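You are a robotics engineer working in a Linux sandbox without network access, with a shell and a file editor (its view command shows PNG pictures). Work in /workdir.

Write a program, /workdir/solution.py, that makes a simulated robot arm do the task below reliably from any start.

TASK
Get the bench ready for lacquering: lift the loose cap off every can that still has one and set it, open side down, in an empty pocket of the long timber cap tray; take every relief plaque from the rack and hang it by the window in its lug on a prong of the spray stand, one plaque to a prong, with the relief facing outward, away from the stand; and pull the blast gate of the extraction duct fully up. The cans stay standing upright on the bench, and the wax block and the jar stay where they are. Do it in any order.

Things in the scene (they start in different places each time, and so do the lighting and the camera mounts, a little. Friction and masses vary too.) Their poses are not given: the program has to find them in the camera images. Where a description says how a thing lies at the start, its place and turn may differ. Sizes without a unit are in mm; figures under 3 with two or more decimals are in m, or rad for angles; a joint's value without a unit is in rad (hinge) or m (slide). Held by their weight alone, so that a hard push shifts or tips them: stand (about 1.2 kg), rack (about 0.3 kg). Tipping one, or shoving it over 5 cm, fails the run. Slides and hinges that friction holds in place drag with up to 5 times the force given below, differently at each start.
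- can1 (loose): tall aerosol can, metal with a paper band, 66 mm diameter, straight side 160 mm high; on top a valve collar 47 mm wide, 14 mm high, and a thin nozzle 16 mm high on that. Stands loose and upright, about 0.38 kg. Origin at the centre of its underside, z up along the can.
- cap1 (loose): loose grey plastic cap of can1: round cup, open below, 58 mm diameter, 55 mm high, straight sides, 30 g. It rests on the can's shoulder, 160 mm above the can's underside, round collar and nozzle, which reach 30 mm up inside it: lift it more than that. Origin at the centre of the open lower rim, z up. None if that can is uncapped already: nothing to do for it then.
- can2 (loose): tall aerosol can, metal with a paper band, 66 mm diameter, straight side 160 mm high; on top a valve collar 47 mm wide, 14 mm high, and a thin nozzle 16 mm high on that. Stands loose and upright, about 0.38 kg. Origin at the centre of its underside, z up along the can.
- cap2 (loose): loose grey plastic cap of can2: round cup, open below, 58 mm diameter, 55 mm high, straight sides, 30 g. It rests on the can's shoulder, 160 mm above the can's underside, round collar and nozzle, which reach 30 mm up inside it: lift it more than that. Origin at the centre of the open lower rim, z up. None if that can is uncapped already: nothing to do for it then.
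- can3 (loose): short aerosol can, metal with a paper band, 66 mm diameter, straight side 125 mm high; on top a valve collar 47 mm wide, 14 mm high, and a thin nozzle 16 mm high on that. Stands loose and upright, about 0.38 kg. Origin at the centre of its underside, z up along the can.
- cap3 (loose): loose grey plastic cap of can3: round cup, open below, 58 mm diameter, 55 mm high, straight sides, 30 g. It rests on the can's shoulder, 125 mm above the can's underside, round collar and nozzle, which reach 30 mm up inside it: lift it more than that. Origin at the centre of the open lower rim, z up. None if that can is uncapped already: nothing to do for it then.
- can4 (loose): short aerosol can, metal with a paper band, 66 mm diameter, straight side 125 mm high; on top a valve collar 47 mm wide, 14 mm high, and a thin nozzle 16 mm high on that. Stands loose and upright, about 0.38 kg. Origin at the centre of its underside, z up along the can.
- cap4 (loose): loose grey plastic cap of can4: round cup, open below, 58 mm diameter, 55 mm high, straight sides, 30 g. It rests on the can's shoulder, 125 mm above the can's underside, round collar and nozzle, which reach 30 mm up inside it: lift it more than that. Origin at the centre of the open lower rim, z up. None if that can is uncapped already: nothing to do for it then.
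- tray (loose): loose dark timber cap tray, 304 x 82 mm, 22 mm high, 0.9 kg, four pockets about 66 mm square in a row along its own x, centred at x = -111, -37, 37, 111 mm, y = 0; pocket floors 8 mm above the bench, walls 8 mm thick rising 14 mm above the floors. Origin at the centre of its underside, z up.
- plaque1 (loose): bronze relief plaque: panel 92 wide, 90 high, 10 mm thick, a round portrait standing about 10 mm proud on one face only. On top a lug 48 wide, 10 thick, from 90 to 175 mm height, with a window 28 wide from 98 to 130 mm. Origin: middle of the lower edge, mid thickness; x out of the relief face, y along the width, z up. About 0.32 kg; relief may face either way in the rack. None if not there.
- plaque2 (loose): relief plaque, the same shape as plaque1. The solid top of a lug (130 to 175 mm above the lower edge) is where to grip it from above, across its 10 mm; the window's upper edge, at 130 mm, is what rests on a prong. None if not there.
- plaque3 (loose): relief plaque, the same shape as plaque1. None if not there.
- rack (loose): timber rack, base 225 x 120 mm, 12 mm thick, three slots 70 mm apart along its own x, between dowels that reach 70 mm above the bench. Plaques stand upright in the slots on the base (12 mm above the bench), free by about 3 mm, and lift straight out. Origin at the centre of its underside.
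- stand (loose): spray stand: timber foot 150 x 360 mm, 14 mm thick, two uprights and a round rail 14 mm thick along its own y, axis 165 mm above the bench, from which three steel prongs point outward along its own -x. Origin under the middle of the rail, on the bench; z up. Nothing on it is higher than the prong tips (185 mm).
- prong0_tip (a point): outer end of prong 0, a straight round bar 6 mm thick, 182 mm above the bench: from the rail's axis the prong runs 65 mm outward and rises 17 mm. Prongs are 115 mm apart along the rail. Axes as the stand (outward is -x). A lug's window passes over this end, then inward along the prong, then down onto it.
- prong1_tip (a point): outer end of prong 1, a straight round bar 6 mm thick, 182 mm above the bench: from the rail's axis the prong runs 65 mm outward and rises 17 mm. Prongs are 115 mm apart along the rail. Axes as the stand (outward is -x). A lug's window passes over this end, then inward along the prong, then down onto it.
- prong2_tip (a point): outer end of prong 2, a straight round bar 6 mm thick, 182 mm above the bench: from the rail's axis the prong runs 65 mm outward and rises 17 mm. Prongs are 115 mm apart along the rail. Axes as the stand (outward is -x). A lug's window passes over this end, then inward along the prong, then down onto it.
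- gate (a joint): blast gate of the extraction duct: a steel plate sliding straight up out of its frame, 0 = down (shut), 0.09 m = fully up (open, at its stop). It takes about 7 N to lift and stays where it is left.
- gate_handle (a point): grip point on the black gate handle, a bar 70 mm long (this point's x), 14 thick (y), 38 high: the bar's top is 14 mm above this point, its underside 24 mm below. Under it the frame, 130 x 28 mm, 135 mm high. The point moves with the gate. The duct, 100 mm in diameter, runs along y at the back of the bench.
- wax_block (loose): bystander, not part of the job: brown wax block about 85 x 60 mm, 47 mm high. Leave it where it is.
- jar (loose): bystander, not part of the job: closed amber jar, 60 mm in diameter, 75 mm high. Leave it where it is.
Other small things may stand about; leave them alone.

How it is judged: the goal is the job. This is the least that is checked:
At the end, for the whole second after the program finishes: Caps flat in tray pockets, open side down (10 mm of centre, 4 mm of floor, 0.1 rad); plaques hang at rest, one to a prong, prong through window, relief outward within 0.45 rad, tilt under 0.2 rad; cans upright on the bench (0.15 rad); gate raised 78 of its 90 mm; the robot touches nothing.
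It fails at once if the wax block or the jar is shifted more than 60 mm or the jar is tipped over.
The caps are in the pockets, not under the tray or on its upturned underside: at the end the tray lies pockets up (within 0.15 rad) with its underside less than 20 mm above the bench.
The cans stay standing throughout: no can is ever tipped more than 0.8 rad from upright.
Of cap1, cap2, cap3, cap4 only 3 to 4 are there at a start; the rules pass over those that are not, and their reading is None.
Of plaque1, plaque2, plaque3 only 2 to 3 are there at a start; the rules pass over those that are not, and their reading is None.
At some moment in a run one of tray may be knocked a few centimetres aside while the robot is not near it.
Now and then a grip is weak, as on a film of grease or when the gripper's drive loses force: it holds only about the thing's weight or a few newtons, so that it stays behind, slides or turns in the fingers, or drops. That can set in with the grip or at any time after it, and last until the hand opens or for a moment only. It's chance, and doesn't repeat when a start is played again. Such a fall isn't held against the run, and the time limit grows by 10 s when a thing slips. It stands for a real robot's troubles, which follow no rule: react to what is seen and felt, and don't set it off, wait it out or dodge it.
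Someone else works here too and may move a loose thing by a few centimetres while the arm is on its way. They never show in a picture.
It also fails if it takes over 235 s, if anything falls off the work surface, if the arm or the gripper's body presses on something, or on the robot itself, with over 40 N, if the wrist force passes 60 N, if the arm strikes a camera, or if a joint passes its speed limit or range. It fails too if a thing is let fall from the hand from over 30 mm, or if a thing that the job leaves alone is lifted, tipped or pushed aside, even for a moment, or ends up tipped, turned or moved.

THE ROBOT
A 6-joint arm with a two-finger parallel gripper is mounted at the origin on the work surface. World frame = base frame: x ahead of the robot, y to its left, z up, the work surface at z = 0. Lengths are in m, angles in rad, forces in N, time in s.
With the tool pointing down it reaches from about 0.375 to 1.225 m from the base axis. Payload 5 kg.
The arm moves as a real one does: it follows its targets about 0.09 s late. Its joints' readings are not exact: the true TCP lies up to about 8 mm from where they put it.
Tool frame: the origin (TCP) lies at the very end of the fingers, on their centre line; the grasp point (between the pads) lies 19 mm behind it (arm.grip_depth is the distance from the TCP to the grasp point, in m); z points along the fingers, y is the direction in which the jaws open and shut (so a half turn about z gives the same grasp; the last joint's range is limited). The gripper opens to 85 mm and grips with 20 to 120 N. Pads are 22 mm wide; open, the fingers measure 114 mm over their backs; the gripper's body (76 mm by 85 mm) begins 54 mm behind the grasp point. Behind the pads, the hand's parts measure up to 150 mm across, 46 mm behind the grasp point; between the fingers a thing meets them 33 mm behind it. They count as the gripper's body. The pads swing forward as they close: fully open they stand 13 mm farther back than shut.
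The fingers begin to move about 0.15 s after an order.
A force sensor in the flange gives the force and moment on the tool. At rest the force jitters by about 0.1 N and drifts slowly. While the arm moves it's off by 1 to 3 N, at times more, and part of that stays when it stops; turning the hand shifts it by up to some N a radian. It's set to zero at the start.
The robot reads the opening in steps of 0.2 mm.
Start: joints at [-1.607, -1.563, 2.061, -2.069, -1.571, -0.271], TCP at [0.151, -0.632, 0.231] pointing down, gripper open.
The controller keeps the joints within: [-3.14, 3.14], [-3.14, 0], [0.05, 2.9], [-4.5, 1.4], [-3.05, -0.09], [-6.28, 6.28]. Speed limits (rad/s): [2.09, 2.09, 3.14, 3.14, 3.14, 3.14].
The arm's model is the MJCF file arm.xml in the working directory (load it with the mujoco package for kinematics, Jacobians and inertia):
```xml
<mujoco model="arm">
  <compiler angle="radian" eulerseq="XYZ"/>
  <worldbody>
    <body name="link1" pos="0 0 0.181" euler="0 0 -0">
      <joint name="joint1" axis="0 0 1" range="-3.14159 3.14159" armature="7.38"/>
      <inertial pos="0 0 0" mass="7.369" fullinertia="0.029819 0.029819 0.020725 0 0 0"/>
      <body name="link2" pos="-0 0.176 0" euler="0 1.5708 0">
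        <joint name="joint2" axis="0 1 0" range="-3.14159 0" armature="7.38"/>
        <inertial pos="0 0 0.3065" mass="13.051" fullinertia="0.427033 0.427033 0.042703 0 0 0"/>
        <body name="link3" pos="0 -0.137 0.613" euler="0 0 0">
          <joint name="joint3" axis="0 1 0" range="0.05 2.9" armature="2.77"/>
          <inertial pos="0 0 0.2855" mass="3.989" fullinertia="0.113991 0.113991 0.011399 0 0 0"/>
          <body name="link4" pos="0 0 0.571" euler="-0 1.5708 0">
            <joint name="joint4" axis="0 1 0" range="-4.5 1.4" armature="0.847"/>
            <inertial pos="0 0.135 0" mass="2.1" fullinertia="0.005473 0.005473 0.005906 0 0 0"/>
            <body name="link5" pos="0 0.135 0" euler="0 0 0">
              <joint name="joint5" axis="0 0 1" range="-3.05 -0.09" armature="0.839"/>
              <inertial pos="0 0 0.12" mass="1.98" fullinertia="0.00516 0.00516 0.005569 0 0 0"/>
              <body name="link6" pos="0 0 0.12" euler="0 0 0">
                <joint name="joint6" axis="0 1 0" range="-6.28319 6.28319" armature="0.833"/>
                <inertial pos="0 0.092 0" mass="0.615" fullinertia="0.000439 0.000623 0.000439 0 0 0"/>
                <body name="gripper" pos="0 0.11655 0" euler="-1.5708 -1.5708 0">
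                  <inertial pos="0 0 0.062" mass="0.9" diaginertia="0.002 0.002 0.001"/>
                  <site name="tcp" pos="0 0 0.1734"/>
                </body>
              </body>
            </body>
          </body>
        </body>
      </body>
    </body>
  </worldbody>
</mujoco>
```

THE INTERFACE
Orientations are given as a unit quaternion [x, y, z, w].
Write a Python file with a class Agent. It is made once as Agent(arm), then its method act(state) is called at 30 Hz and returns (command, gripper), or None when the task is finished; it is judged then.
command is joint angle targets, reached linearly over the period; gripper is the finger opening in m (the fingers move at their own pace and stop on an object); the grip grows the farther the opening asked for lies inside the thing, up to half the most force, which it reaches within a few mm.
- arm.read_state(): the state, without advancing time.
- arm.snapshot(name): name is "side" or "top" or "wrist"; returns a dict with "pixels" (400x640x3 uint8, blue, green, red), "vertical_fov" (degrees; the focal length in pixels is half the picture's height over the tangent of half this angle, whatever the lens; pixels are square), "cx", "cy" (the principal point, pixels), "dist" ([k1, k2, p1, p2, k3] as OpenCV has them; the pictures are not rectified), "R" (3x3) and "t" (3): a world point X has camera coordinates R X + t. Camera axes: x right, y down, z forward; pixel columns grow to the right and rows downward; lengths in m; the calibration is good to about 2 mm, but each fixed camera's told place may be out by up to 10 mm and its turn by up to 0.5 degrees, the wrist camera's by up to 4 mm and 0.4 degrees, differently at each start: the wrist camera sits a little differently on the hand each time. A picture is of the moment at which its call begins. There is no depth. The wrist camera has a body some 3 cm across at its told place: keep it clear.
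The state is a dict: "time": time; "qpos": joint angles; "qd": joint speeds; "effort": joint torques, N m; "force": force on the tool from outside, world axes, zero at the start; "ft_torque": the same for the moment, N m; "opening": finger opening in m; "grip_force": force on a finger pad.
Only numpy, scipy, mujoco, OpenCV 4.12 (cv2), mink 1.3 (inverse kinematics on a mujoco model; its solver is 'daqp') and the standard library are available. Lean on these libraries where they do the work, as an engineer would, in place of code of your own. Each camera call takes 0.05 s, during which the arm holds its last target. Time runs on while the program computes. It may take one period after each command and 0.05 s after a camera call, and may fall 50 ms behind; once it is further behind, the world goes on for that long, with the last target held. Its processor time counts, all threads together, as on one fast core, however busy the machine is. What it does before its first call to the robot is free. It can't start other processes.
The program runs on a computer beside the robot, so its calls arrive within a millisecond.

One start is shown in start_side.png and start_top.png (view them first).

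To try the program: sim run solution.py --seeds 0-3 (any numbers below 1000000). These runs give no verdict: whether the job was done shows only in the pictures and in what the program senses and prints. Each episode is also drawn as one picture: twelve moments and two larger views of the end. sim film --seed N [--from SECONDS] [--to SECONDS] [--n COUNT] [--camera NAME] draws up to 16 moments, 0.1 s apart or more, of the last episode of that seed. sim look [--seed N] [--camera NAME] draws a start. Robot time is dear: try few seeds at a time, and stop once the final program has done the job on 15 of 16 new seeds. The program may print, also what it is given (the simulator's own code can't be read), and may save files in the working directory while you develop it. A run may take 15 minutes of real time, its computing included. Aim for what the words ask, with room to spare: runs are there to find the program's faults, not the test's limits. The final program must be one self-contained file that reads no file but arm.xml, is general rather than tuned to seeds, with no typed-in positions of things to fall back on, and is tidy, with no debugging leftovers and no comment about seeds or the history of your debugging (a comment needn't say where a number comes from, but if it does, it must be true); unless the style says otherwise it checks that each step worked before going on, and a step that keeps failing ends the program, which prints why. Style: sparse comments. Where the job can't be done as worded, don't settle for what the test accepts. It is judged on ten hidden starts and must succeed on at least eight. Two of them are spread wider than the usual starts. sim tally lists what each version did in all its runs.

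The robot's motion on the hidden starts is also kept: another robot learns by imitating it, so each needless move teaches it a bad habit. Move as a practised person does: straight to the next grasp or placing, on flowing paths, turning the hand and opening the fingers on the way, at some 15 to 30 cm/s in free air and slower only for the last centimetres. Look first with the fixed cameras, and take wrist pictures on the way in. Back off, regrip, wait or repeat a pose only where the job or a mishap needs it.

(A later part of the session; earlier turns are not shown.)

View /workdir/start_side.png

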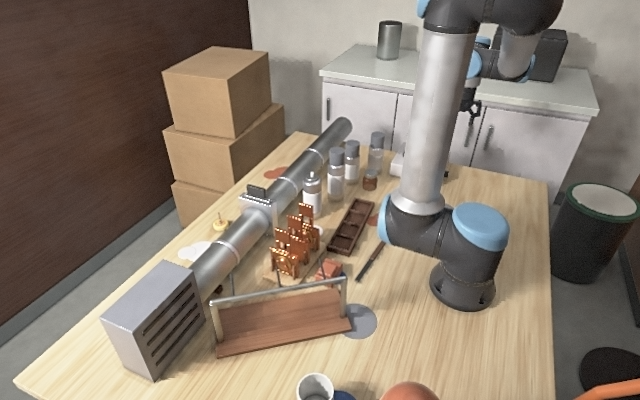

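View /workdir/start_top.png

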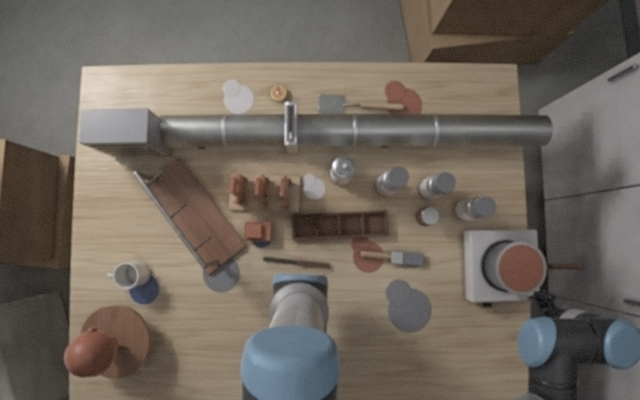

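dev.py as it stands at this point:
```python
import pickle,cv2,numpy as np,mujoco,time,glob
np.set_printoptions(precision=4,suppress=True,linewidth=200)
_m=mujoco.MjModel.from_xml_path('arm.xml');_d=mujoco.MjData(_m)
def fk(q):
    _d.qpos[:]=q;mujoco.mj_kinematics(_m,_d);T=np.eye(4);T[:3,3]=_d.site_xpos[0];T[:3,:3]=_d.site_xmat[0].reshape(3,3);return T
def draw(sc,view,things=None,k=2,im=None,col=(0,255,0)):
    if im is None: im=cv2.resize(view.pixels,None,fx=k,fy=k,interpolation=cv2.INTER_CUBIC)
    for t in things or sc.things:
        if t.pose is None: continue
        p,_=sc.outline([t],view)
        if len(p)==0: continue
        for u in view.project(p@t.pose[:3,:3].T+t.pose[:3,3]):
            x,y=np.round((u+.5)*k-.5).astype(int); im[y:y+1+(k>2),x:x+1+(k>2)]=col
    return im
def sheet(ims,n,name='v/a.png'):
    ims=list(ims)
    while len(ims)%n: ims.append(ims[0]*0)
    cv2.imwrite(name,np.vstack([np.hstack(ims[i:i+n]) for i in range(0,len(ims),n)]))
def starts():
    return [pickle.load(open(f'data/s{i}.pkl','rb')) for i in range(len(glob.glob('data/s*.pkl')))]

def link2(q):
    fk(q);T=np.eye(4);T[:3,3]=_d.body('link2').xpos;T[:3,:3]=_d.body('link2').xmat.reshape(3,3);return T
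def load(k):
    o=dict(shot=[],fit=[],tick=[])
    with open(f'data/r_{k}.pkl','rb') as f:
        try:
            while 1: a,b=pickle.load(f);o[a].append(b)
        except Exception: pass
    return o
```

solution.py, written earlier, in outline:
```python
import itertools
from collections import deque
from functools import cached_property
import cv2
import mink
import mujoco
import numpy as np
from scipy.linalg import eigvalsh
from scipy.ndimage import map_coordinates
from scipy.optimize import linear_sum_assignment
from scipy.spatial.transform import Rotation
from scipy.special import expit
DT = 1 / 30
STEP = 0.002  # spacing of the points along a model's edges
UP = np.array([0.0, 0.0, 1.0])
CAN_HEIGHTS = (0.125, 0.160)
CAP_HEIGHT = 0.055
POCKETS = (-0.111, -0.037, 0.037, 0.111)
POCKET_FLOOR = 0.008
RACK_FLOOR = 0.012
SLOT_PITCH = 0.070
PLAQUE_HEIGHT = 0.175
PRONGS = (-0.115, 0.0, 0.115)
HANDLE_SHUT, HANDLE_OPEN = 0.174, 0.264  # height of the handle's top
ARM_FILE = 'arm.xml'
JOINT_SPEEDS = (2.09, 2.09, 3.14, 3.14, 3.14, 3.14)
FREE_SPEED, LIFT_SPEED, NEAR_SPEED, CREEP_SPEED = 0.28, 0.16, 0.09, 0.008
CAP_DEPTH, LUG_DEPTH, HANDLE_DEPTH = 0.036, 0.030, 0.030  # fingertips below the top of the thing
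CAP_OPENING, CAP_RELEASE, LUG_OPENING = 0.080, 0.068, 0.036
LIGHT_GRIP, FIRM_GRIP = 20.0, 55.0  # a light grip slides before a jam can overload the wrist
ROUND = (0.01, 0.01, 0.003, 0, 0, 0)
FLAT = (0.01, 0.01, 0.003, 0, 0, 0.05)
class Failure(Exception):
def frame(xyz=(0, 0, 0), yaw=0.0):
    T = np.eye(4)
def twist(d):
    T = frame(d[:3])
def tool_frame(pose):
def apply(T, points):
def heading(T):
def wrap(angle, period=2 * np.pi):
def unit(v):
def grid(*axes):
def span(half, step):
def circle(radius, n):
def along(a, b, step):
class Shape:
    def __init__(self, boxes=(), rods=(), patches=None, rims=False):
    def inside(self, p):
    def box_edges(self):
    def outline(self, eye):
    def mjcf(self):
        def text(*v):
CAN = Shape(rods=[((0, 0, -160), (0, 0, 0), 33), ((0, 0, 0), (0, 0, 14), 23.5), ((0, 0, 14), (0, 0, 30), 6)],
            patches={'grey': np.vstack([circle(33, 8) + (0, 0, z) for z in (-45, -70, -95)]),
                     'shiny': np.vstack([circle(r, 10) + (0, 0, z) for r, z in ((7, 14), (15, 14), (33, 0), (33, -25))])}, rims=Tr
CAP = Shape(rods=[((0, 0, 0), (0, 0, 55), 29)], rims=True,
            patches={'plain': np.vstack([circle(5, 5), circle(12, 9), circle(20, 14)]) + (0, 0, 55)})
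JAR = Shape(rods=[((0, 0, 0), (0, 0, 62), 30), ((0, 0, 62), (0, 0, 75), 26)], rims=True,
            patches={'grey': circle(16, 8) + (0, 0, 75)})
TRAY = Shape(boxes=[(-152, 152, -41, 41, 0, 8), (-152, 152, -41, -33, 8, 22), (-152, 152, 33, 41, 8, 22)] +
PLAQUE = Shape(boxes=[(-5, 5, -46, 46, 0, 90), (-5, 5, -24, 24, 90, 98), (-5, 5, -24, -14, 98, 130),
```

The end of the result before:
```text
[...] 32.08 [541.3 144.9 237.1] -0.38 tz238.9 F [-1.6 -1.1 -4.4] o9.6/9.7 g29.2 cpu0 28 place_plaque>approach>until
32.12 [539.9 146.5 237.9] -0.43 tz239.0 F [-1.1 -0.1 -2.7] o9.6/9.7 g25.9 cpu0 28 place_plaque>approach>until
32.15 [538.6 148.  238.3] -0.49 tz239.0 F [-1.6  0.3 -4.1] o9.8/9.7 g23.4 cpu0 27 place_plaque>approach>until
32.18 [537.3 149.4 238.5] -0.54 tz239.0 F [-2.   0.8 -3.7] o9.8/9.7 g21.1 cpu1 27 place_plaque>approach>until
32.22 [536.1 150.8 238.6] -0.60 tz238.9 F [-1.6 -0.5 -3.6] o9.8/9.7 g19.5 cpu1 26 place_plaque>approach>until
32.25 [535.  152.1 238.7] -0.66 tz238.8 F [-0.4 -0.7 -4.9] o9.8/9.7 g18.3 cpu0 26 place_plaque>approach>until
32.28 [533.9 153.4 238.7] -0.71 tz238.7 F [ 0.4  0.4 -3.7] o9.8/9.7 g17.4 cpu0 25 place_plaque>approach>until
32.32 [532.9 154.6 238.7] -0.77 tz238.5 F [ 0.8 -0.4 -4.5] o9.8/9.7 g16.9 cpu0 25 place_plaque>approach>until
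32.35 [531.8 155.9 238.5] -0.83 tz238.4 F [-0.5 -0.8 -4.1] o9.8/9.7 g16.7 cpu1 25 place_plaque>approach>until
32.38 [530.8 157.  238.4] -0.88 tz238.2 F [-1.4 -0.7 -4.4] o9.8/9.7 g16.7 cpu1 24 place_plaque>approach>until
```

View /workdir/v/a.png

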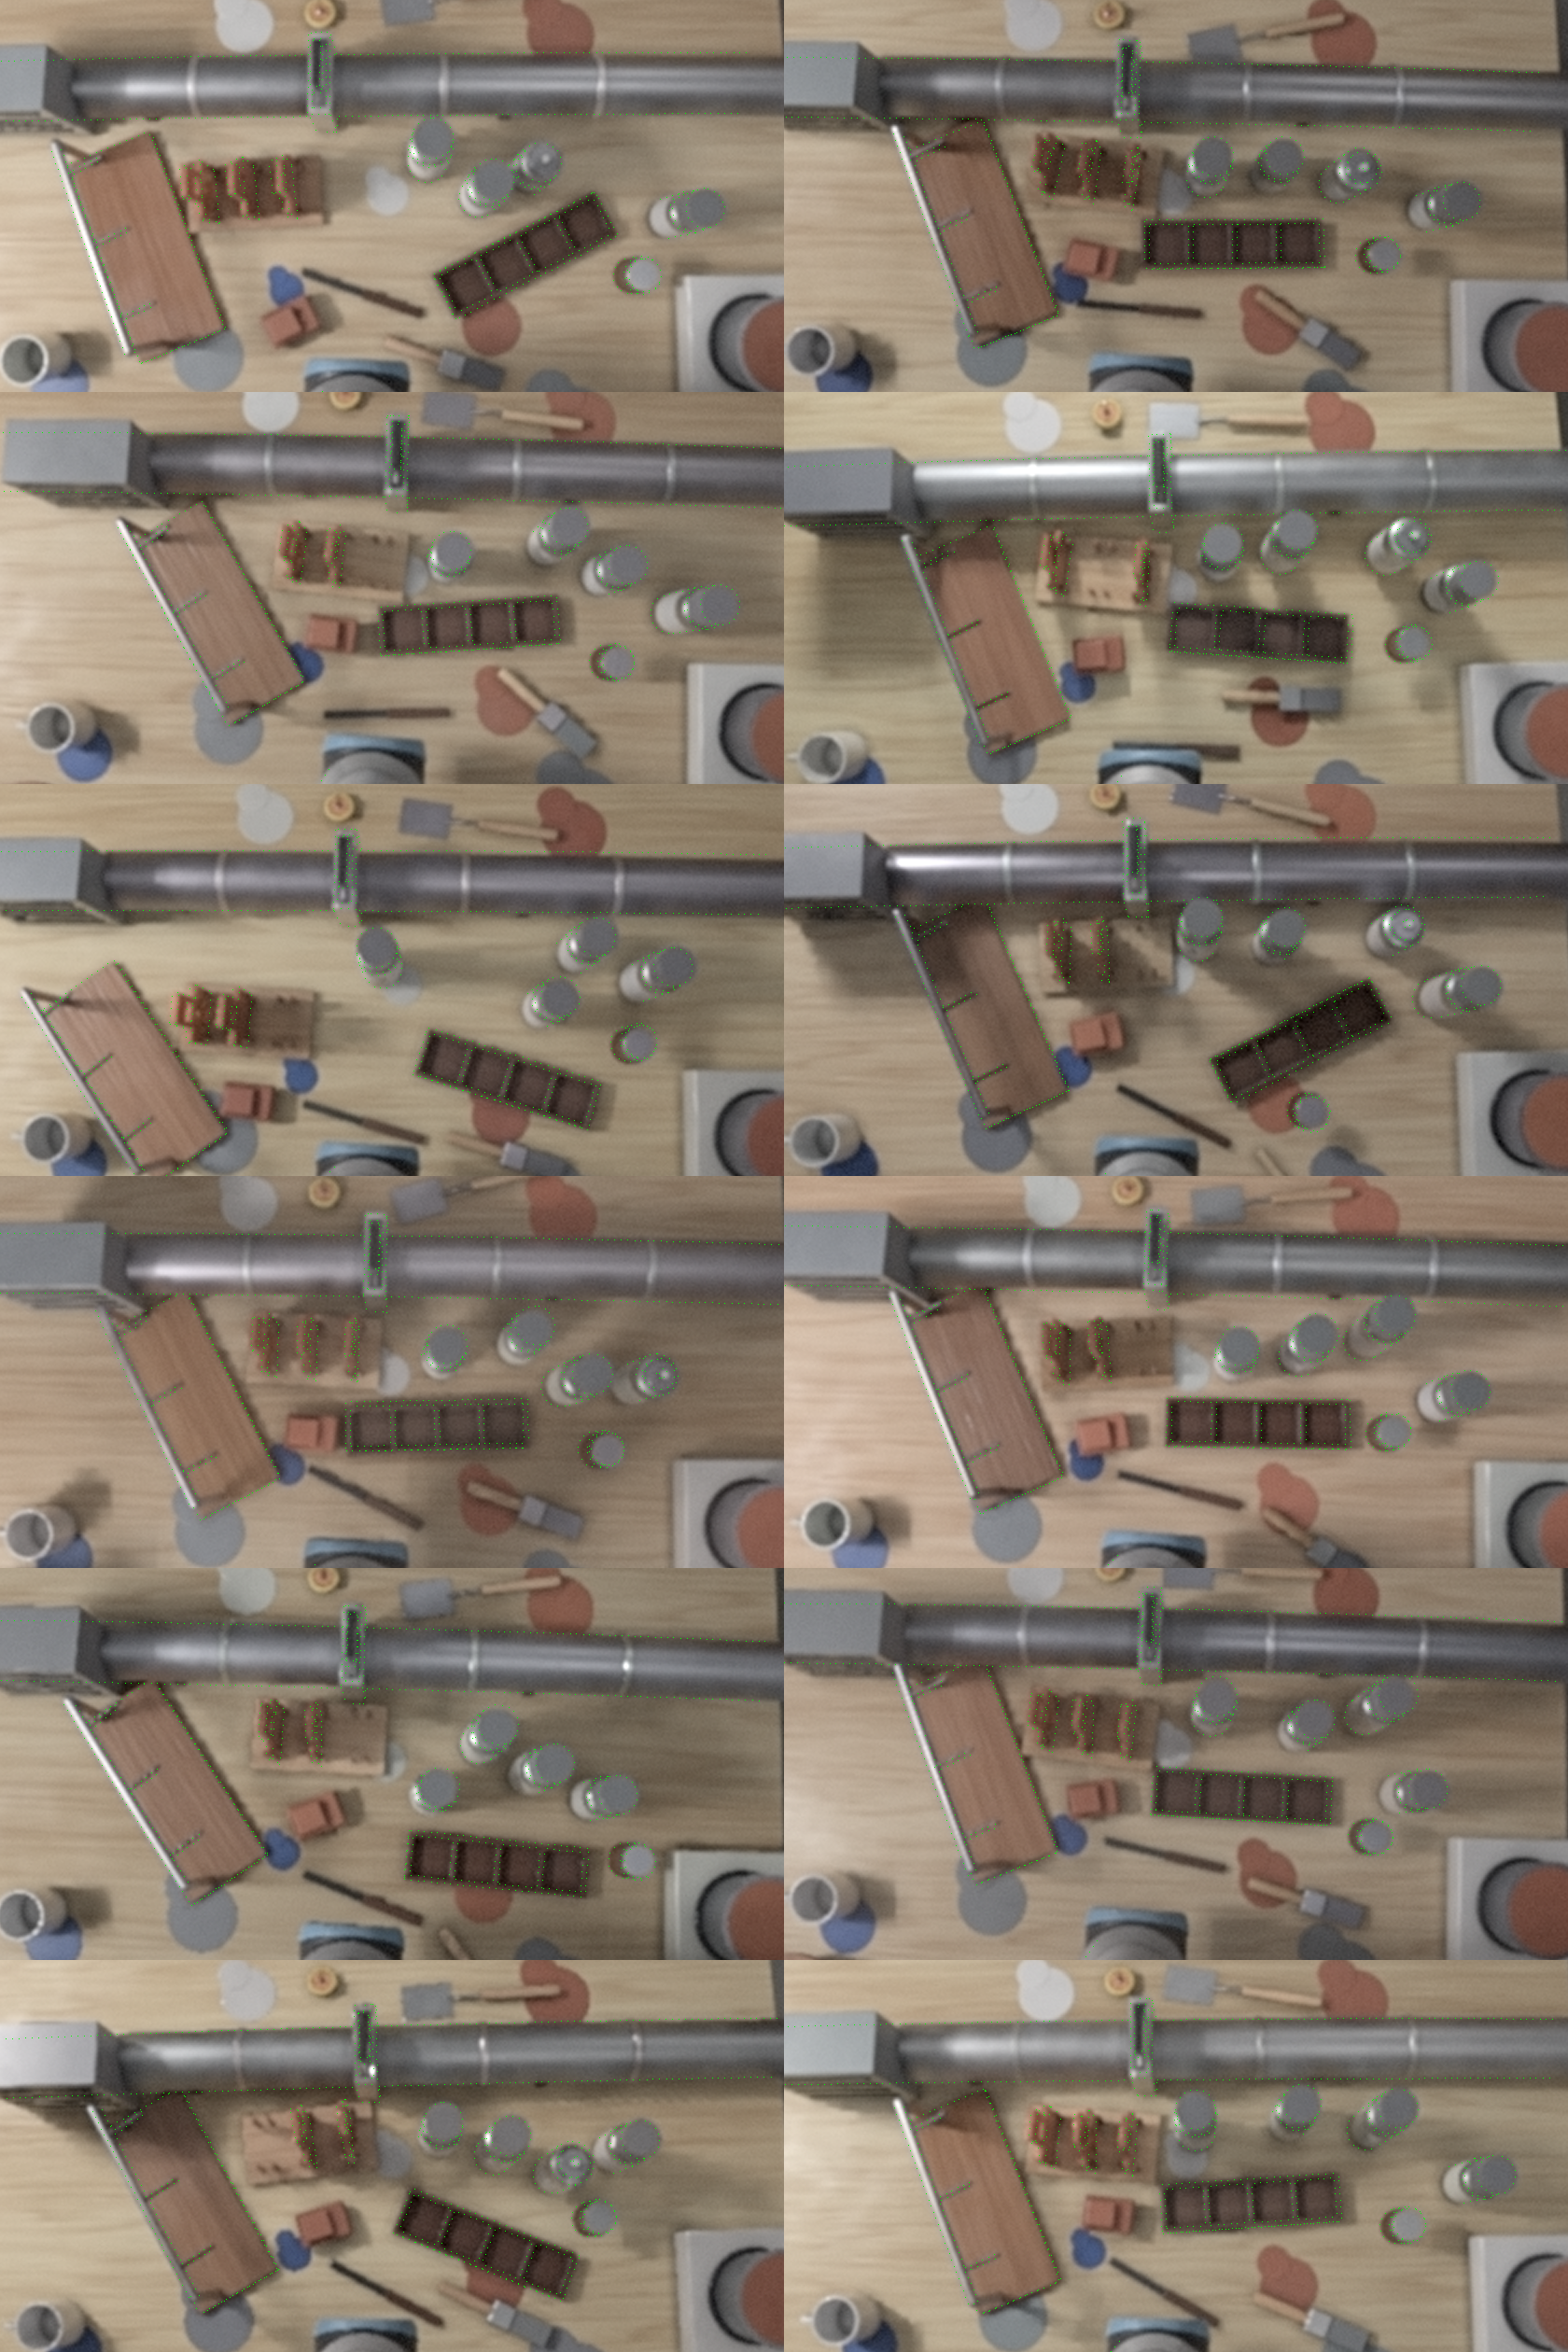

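```bash
cd /workdir && python t15.py | grep -v HELD | cut -c1-170; cat > t16.py <<'E'
from dev import *
ims=[]
for k in ('a0','b69bf','be91e'):
    o=load(k)
    for sh in o['shot']:
        if sh['name']=='side': ims.append(cv2.resize(sh['shot']['pixels'][100:380,150:430],None,fx=1.6,fy=1.6,interpolation=cv2.INTER_CUBIC))
sheet(ims,4)
E
python t16.py
```

View /workdir/v/a.png

```text
side (1, np.float64(0.6), 64, array([-0.02, -0.01]))
side (1, np.float64(0.52), 72, array([0.2 , 0.22]))
side (1, np.float64(0.61), 61, array([0.03, 0.04]))
side (1, np.float64(0.58), 72, array([0.11, 0.13]))
side (1, np.float64(0.53), 65, array([-0.03, -0.02]))
side (1, np.float64(0.64), 63, array([0.19, 0.21]))
side (1, np.float64(0.61), 69, array([0.05, 0.05]))
side (1, np.float64(0.62), 67, array([0.18, 0.2 ]))
side (1, np.float64(0.63), 72, array([0.13, 0.14]))
side (1, np.float64(0.55), 62, array([0.01, 0.01]))
side (1, np.float64(0.7), 72, array([0.1 , 0.12]))
side (1, np.float64(0.58), 72, array([0.11, 0.13]))
a0
26 0      [523.7 244.3 158.3] 1.64 q0.58 [523.8 244.8 157.6] 1.64 q0.67 256 8ms (-1, np.float64(0.36), 72, array([0.33, 0.37]))
26 1      [532.6 102.6 154.1] 1.62 q[0.32 0.61] [532.8 102.5 154.3] 1.61 q[0.32 0.69] 197 8ms (1, np.float64(0.03), 72, array([0.21, 0.22]))
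26 2      [527.7 174.2 157. ] 1.63 q[0.38 0.61] [527.7 174.2 157.2] 1.63 q[0.4  0.71] 195 8ms (-1, np.float64(0.17), 72, array([0.02, 0.03]))
27 0      [524.4 242.6 157.6] 1.62 q0.62 [524.4 242.5 157.5] 1.61 q0.73 195 8ms (1, np.float64(0.02), 72, array([0.06, 0.06]))
27 1      [531.9  99.8 157. ] 1.60 q0.69 [531.8 100.  157.1] 1.61 q0.77 289 9ms (1, np.float64(0.42), 67, array([0.28, 0.34]))
27 2      [527.6 172.1 157.7] 1.62 q0.78 [527.6 172.1 157.7] 1.62 q0.78 243 8ms (1, np.float64(0.23), 72, array([0.18, 0.22]))
29 1      [531.9  99.9 157.5] 1.60 q0.66 [531.8 100.1 157.5] 1.61 q0.73 285 9ms (1, np.float64(0.44), 55, array([0.31, 0.35]))
29 2      [527.9 171.6 157. ] 1.62 q0.66 [527.8 171.7 157.3] 1.62 q0.71 253 9ms (1, np.float64(0.26), 72, array([0.22, 0.26]))
30 2      [528.7 172.1 158.1] 1.62 q0.67 [528.8 172.  157.9] 1.62 q0.68 273 10ms (1, np.float64(0.27), 72, array([0.19, 0.24]))
33 1      [532.2 100.5 155.9] 1.61 q0.69 [532.2 100.5 155.7] 1.61 q0.71 251 10ms (1, np.float64(0.28), 72, array([0.2 , 0.27]))
33 2      [528.2 172.6 157.2] 1.62 q0.75 [528.1 172.6 157.3] 1.62 q0.78 202 8ms (1, np.float64(0.07), 72, array([0.11, 0.15]))
35 1      [529.4 104.5 159.6] 1.63 q[0.44 0.72] [529.1 104.3 159.1] 1.63 q[0.43 0.73] 283 10ms (1, np.float64(0.34), 72, array([0.24, 0.28]))
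36 1      [526.6 100.6 156.4] 1.60 q[0.49 0.76] [526.5 100.7 156.5] 1.60 q[0.5  0.79] 202 10ms (1, np.float64(0.55), 48, array([0.34, 0.36]))
38 1      [529.  103.8 159.4] 1.63 q[0.42 0.73] [528.8 103.7 159.1] 1.63 q[0.41 0.74] 236 11ms (1, np.float64(0.31), 72, array([0.22, 0.26]))
39 1      [527.9 103.8 159.3] 1.62 q0.66 [527.9 103.7 159.3] 1.62 q0.66 106 8ms None
b69bf
30 0      [562.  154.9 157.6] 1.44 q0.6 [562.1 154.7 157.8] 1.45 q0.62 195 8ms (-1, np.float64(0.24), 72, array([0.02, 0.03]))
30 1      [545.4  12.3 157.4] 1.47 q[0.36 0.56] [545.3  12.4 157.7] 1.46 q[0.37 0.63] 217 7ms (1, np.float64(0.17), 72, array([0.04, 0.06]))
30 2      [553.4  83.8 157.4] 1.46 q[0.23 0.54] [553.6  85.2 157.4] 1.41 q[0.25 0.55] 192 7ms (-1, np.float64(0.02), 72, array([0.06, 0.07]))
31 0      [561.9 152.4 160.6] 1.46 q0.69 [561.9 152.4 160.6] 1.45 q0.68 200 7ms (-1, np.float64(0.04), 72, array([0.04, 0.04]))
31 1      [546.1  11.7 160.4] 1.45 q0.72 [546.3  12.  160.8] 1.45 q0.73 288 8ms (1, np.float64(0.37), 72, array([0.03, 0.05]))
31 2      [554.2  81.9 159.5] 1.46 q[0.4  0.68] [554.5  82.  160.1] 1.46 q[0.39 0.73] 223 7ms (1, np.float64(0.17), 72, array([0.12, 0.15]))
33 1      [546.3  11.8 161.3] 1.46 q0.65 [546.1  11.8 161.4] 1.46 q0.74 336 9ms (1, np.float64(0.41), 72, array([0.02, 0.04]))
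33 2      [554.5  81.5 160.1] 1.46 q[0.42 0.66] [554.4  81.7 160.4] 1.46 q[0.46 0.67] 238 8ms (1, np.float64(0.2), 72, array([0.15, 0.18]))
34 2      [556.8  81.7 157.4] 1.45 q[0.34 0.66] [556.9  81.7 157.4] 1.45 q[0.37 0.67] 244 8ms (1, np.float64(0.13), 72, array([0.08, 0.14]))
35 2      [560.5  78.8 154.9] 1.47 q[0.36 0.64] [560.6  78.6 154.4] 1.47 q[0.34 0.65] 278 9ms (1, np.float64(0.28), 72, array([0.22, 0.26]))
37 1      [548.9  11.6 159.5] 1.45 q0.75 [548.9  11.5 159.4] 1.45 q0.77 256 8ms (1, np.float64(0.28), 72, array([0.03, 0.05]))
37 2      [556.7  81.8 159.6] 1.45 q[0.37 0.76] [556.7  81.8 159.8] 1.45 q[0.37 0.78] 208 10ms (1, np.float64(0.07), 72, array([0.08, 0.1 ]))
38 1      [548.6  11.7 159.5] 1.45 q0.74 [548.5  11.8 159.5] 1.45 q0.75 255 11ms (1, np.float64(0.25), 72, array([0.02, 0.06]))
38 2      [557.5  81.9 157.7] 1.45 q0.72 [557.5  81.9 157.6] 1.45 q0.74 202 11ms (1, np.float64(0.04), 72, array([0.14, 0.16]))
40 1      [548.8  11.7 160.5] 1.45 q0.69 [548.8  11.6 160.3] 1.45 q0.69 266 12ms (1, np.float64(0.28), 72, array([0.03, 0.03]))
41 1      [549.1  12.6 159.6] 1.46 q0.71 [549.1  12.5 159.4] 1.45 q0.76 238 13ms (1, np.float64(0.22), 72, array([0.03, 0.03]))
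44 1      [548.7   9.7 159.7] 1.47 q0.75 [548.7   9.8 159.9] 1.47 q0.73 268 8ms (1, np.float64(0.4), 72, array([-0.03, -0.03]))
45 1      [549.6  10.4 159.7] 1.47 q[0.55 0.51] [550.   10.3 160. ] 1.47 q0.58 192 7ms (-1, np.float64(0.02), 72, array([0.12, 0.13]))
46 1      [549.4  11.1 159.5] 1.48 q[0.54 0.27] [549.2  11.2 159.3] 1.47 q0.58 200 12ms (-1, np.float64(0.05), 72, array([0.15, 0.16]))
be91e
28 0      [545.1  66.  159.7] 1.49 q[0.3  0.72] [545.2  66.1 159.9] 1.49 q[0.29 0.78] 244 10ms (-1, np.float64(0.28), 72, array([0.03, 0.03]))
28 1      [551.2 135.8 160.8] 1.50 q[0.38 0.78] [551.3 136.7 159.7] 1.49 q[0.38 0.9 ] 237 7ms None
29 0      [544.2  64.9 159.6] 1.48 q0.74 [544.1  64.9 159.6] 1.48 q0.74 217 8ms (1, np.float64(0.17), 72, array([0.18, 0.22]))
29 1      [550.  135.  160.2] 1.50 q0.57 [550.  135.  160.2] 1.50 q0.57 196 8ms (-1, np.float64(0.05), 72, array([0.1 , 0.11]))
30 0      [544.2  64.8 160.6] 1.49 q0.57 [543.9  64.8 160.4] 1.48 q0.62 250 9ms (1, np.float64(0.22), 72, array([0.14, 0.2 ]))
31 0      [544.4  64.8 160.2] 1.48 q0.6 [544.1  64.7 159.8] 1.48 q0.64 238 6ms (1, np.float64(0.2), 72, array([0.19, 0.22]))
32 0      [547.2  64.5 159.4] 1.47 q0.67 [547.2  64.5 159.4] 1.48 q0.68 259 7ms (1, np.float64(0.18), 72, array([0.13, 0.16]))
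35 0      [546.9  63.6 159.2] 1.48 q0.72 [547.1  63.6 159. ] 1.48 q0.75 203 7ms (1, np.float64(0.07), 72, array([0.12, 0.14]))
b858a
25 0      [546.1   2.7 159.9] 1.45 q[0.24 0.74] [545.9   2.5 159.7] 1.45 q[0.24 0.76] 285 9ms (1, np.float64(0.36), 72, array([0.02, 0.02]))
25 1      [562.4 143.7 157.2] 1.45 q[0.33 0.62] [562.4 143.7 157.3] 1.45 q[0.33 0.65] 190 8ms (-1, np.float64(0.05), 72, array([0.04, 0.04]))
26 0      [546.    2.8 160. ] 1.45 q[0.21 0.7 ] [546.    2.7 160.1] 1.45 q[0.21 0.78] 296 9ms (1, np.float64(0.37), 72, array([0.02, 0.02]))
26 1      [561.4 144.1 154. ] 1.45 q0.56 [561.4 144.3 153.7] 1.44 q0.59 202 7ms (-1, np.float64(0.05), 72, array([0.04, 0.04]))
```

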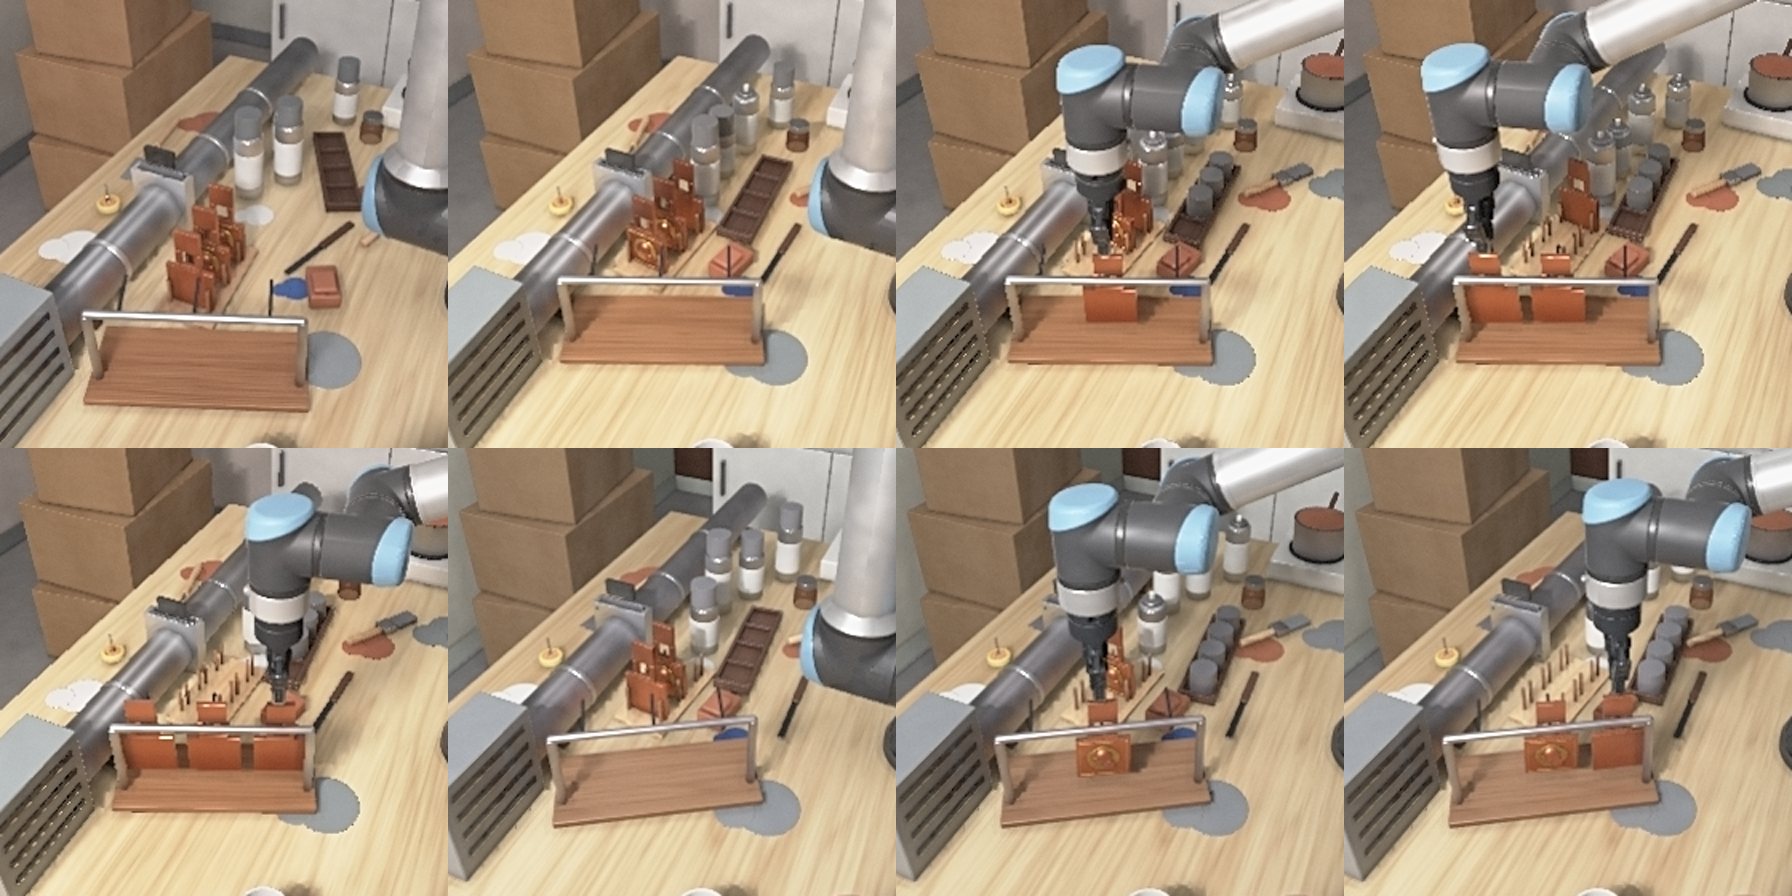

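```bash
cd /workdir && cat > t17.py <<'E'
from dev import *
from solution import *
def feat(sc,v,p):
    eye=apply(np.linalg.inv(p.pose),v.eye);s=np.sign(eye[0]);slant=abs(unit(eye-.045*UP)[0])
    def pts(rs,x): 
        q=apply(p.pose,np.vstack([circle(r,24) for r in rs])[:,[2,0,1]]+(x*s,0,.046));return q[sc.visible(v,q)]
    ring=pts((.021,.025,.029),.007);disc=pts((.005,.01,.015,.02),.008)
    lug=apply(p.pose,np.vstack([grid([.005*s],span(.016,.004),np.arange(.134,.168,.008)),grid([.005*s],(-.019,.019),np.arange(.094,.134,.003))]));lug=lug[sc.visible(v,lug)]
    if len(ring)<20 or len(lug)<10 or slant<.15 or len(disc)<20: return None
    t=v.tones[1]-v.tones[0];S=lambda im,x:v.sample(im,v.project(x)[None])[0]
    both=np.vstack([ring,disc])
    return 's%+d sl%.2f n%d gilt %.2f  tex %.2f  edge %.1f  yspread %.2f'%(s,slant,len(ring),np.percentile(S(t,ring),65)-np.median(S(t,lug)),np.ptp(np.percentile(S(v.tones[2],disc),[10,90])),np.median(S(v.tensor[0],disc))**.5,np.ptp(np.percentile(S(t,both),[20,80])))
R=[]
for d in starts():
    sc=Scene();sc.upper_arm.pose=link2(d['st']['qpos']);top,side=View(d['top']),View(d['side']);Survey(sc,top,side).everything()
    pl=[p for p in sc.plaques if p.pose is not None]
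    p=min(pl,key=lambda p:np.linalg.norm(p.position-sc.rail.position));side=View(d['side'])
    sc.search(pl,[side],grid(span(.03,.003),span(.03,.002),[0],[0]),1.)
    sc.search([p],[side],grid(span(.009,.003),span(.01,.002),[0],span(.1,.05)),1.)
    q=sc.refine([p],side,FLAT,(2,2));print('side q%.2f'%q,feat(sc,side,p))
sc=Scene()
for k,t0,t1 in (('a0',0,99),('b69bf',0,99),('be91e',0,99),('b858a',0,29)):
    o=load(k);print(k);last={}
    for j,sh in enumerate(o['shot']):
        F=[f for f in o['fit'] if f['shot']==j]
        if not F or sh['name']!='wrist' or sh['st']['time']>t1 or not any(f['nm']=='PLAQUE' for f in F): continue
        f=F[-1];v=View(sh['shot'],f['bench']);v.extrinsic=f['ext']
        for th,p in zip(sc.things,f['poses']): th.pose=p
        for g in F[::-1]: sc.things[g['i']].pose=g['p0']
        sc.place_hand(f['tool'],sh['st']['opening'])
        for i,p in enumerate(sc.plaques):
            if p.pose is None: continue
            held=any(g['held'] and g['i']==8+i for g in F)
            if held or (p.position[2]>.03 or sc.visible(v,apply(p.pose,grid((-.005,.005),span(.024,.012),[.175]))).mean()<.5): continue
            sc.search([p],[v],grid(span(.032,.004),span(.04,.004),[0],span(.16,.08)),2.5);sc.search([p],[v],grid(span(.004,.001),span(.004,.001),span(.003,.003),span(.02,.02)),1.)
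            q=sc.refine([p],v,(.01,.01,.003,.01,.01,.05),(3,2,2));r=feat(sc,v,p)
            if r: print(j,i,'q%.2f'%q,r)
E
python t17.py
```

```text
side q0.73 s+1 sl0.60 n64 gilt -0.02  tex 0.27  edge 6.0  yspread 0.02
side q0.67 s+1 sl0.52 n72 gilt 0.18  tex 0.32  edge 8.8  yspread 0.06
side q0.66 s+1 sl0.61 n61 gilt 0.03  tex 0.19  edge 4.3  yspread 0.01
side q0.80 s+1 sl0.58 n72 gilt 0.12  tex 0.24  edge 4.3  yspread 0.07
side q0.71 s+1 sl0.53 n65 gilt -0.02  tex 0.08  edge 2.8  yspread 0.03
side q0.81 s+1 sl0.64 n63 gilt 0.16  tex 0.33  edge 9.3  yspread 0.09
side q0.63 s+1 sl0.61 n69 gilt 0.03  tex 0.25  edge 4.0  yspread 0.04
side q0.62 s+1 sl0.62 n67 gilt 0.18  tex 0.34  edge 9.8  yspread 0.09
side q0.61 s+1 sl0.63 n72 gilt 0.12  tex 0.24  edge 6.5  yspread 0.07
side q0.61 s+1 sl0.55 n62 gilt 0.00  tex 0.10  edge 3.5  yspread 0.01
side q0.67 s+1 sl0.70 n72 gilt 0.12  tex 0.14  edge 4.7  yspread 0.08
side q0.69 s+1 sl0.58 n72 gilt 0.13  tex 0.24  edge 6.6  yspread 0.07
a0
26 0 q0.73 s-1 sl0.37 n72 gilt 0.36  tex 0.41  edge 3.5  yspread 0.36
26 2 q0.71 s-1 sl0.17 n72 gilt 0.02  tex 0.12  edge 1.6  yspread 0.02
27 1 q0.77 s+1 sl0.42 n67 gilt 0.32  tex 0.49  edge 4.1  yspread 0.32
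27 2 q0.76 s+1 sl0.23 n72 gilt 0.21  tex 0.59  edge 5.5  yspread 0.20
29 1 q0.77 s+1 sl0.45 n55 gilt 0.35  tex 0.50  edge 4.2  yspread 0.34
29 2 q0.73 s+1 sl0.26 n72 gilt 0.27  tex 0.59  edge 4.9  yspread 0.27
30 2 q0.67 s+1 sl0.28 n72 gilt 0.28  tex 0.27  edge 3.0  yspread 0.29
33 1 q0.68 s+1 sl0.28 n72 gilt 0.27  tex 0.69  edge 5.5  yspread 0.27
35 1 q0.73 s+1 sl0.34 n72 gilt 0.29  tex 0.40  edge 5.6  yspread 0.32
36 1 q0.79 s+1 sl0.55 n48 gilt 0.37  tex 0.42  edge 6.2  yspread 0.37
38 1 q0.74 s+1 sl0.31 n72 gilt 0.26  tex 0.44  edge 6.3  yspread 0.28
b69bf
30 0 q0.66 s-1 sl0.24 n72 gilt 0.02  tex 0.08  edge 1.0  yspread 0.02
30 1 q0.63 s+1 sl0.17 n72 gilt 0.06  tex 0.17  edge 2.2  yspread 0.04
31 1 q0.76 s+1 sl0.37 n72 gilt 0.04  tex 0.56  edge 1.9  yspread 0.04
31 2 q0.73 s+1 sl0.17 n72 gilt 0.15  tex 0.95  edge 9.0  yspread 0.26
33 1 q0.73 s+1 sl0.41 n72 gilt 0.03  tex 0.56  edge 1.9  yspread 0.03
33 2 q0.67 s+1 sl0.20 n72 gilt 0.20  tex 0.64  edge 5.0  yspread 0.25
35 2 q0.65 s+1 sl0.28 n72 gilt 0.22  tex 0.91  edge 8.7  yspread 0.21
37 1 q0.77 s+1 sl0.28 n72 gilt 0.05  tex 0.23  edge 1.7  yspread 0.08
38 1 q0.77 s+1 sl0.25 n72 gilt 0.05  tex 0.21  edge 1.8  yspread 0.08
40 1 q0.69 s+1 sl0.28 n72 gilt 0.04  tex 0.19  edge 1.9  yspread 0.02
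41 1 q0.76 s+1 sl0.22 n72 gilt 0.04  tex 0.18  edge 2.5  yspread 0.01
44 1 q0.72 s+1 sl0.40 n72 gilt -0.00  tex 0.12  edge 1.0  yspread 0.01
be91e
28 0 q0.78 s-1 sl0.28 n72 gilt 0.03  tex 0.11  edge 1.0  yspread 0.01
29 0 q0.71 s+1 sl0.17 n72 gilt 0.23  tex 0.88  edge 7.8  yspread 0.25
30 0 q0.60 s+1 sl0.22 n72 gilt 0.20  tex 0.83  edge 6.0  yspread 0.27
31 0 q0.64 s+1 sl0.20 n72 gilt 0.23  tex 0.63  edge 5.4  yspread 0.24
32 0 q0.72 s+1 sl0.18 n72 gilt 0.18  tex 0.81  edge 8.5  yspread 0.18
b858a
25 0 q0.76 s+1 sl0.36 n72 gilt 0.02  tex 0.09  edge 1.0  yspread 0.01
26 0 q0.78 s+1 sl0.37 n72 gilt 0.02  tex 0.09  edge 1.0  yspread 0.01
```

```bash
cd /workdir && cat > t18.py <<'E'
from dev import *
from solution import *
import collections
sc=Scene();R=collections.defaultdict(list)
for k,t1 in (('a0',99),('b69bf',99),('be91e',99),('b858a',29),('b5d53',23)):
    o=load(k)
    for j,sh in enumerate(o['shot']):
        F=[f for f in o['fit'] if f['shot']==j]
        if not F or sh['name']!='wrist' or sh['st']['time']>t1 or F[0]['tool'] is None: continue
        v=View(sh['shot'],F[0]['bench']);v.extrinsic=F[0]['ext']
        for i in {f['i'] for f in F}:
            f=max([f for f in F if f['i']==i],key=lambda f:f['q'])
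            for th,p in zip(sc.things,f['poses']): th.pose=p
            g=[sc.things[i] for i in f['g']]
            sl={'CAN':ROUND,'CAP':ROUND,'PLAQUE':(.01,.01,.003,.01,.01,.05),'HANDLE':(.001,.002,.005,0,0,0)}.get(f['nm'],FLAT)
            if f['held']: sl=(.002,.005,.005,.02,.015,0) if f['nm']=='PLAQUE' else (.003,.002,.003,.005,.005,0)
            q=sc.refine(g,v,sl,(3,2,2));P=g[0].pose;w=[]
            for d in ((0,0,-.008),(0,.012,0),(.012,0,0)):
                sc.move(g,P@frame(d));w.append(sc.refine(g,v,np.array(sl)/10,(2,2)))
            R[f['nm'],f['held'],len(g)>1].append((q,*w))
for k,v in R.items():
    v=np.array(v);print(k,'\n  right',(np.sort(v[:,0])*100).astype(int),'\n  wrong p50/p90',np.percentile(v[:,1:],[50,90],axis=0).round(2).tolist())
E
python t18.py
```

```text
('CAN', False, True) 
  right [47 52 53 53 53 54 57 57 58 59 62 65 65 68 69 69 70 70 70 70 71 71 72 72 72 73 73 73 74 74 75 75 76 76 78 79 83] 
  wrong p50/p90 [[0.39, 0.21, 0.18], [0.46, 0.34, 0.28]]
('CAP', True, False) 
  right [52 53 54 56 56 56 56 57 58 59 59 60 60 60 61 61 61 62 63 63 64 67 67 68 69 70 70 70 71 71 72 72 73 74 74 74 74 74 74 74 75 75 76 77 77 77 78 78 79 79 79 79 81 81 85] 
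  wrong p50/p90 [[0.32, 0.15, 0.26], [0.4, 0.19, 0.32]]
('TRAY', False, False) 
  right [51 59 60 71 73 78 81 83 88] 
  wrong p50/p90 [[0.47, 0.34, 0.3], [0.71, 0.43, 0.45]]
('CAP', False, False) 
  right [56 57 59 62 64 66 67 67 67 68 69 72 73 74 78 81] 
  wrong p50/p90 [[0.24, 0.11, 0.14], [0.29, 0.15, 0.18]]
('CAN', False, False) 
  right [52 52 58 60 64 65 66] 
  wrong p50/p90 [[0.39, 0.26, 0.29], [0.47, 0.29, 0.32]]
('TRAY', False, True) 
  right [61 69 70 70 71 72 72 74 74 75 77 79 80 80 81 87 88] 
  wrong p50/p90 [[0.52, 0.33, 0.33], [0.55, 0.44, 0.42]]
('PLAQUE', False, False) 
  right [28 42 43 45 45 50 55 57 62 62 64 66 67 67 71 72 72 72 73 73 74 74 75 78 78 79 80 89] 
  wrong p50/p90 [[0.43, 0.32, 0.25], [0.59, 0.38, 0.31]]
('PLAQUE', True, False) 
  right [49 56 57 59 59 62 65 65 65 66 67 67 69 69 70 70 71 71 72 72 72 73 74 74 75 77 77 78 78 79] 
  wrong p50/p90 [[0.49, 0.28, 0.21], [0.57, 0.35, 0.3]]
('RAIL', False, False) 
  right [ 1 36 61 66 68 74 76 76 77 78 79 80 90 91 93 93] 
  wrong p50/p90 [[0.42, 0.29, 0.42], [0.52, 0.38, 0.52]]
('HANDLE', False, True) 
  right [39 77] 
  wrong p50/p90 [[0.3, 0.24, 0.25], [0.31, 0.26, 0.27]]
('HANDLE', False, False) 
  right [52 54 54 55 65 68] 
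  wrong p50/p90 [[0.3, 0.26, 0.27], [0.49, 0.38, 0.38]]
('FRAME', False, False) 
  right [52 70 77 81 81 81] 
  wrong p50/p90 [[0.62, 0.35, 0.32], [0.68, 0.45, 0.45]]
('HANDLE', True, False) 
  right [49 54] 
  wrong p50/p90 [[0.3, 0.23, 0.22], [0.31, 0.23, 0.22]]
```

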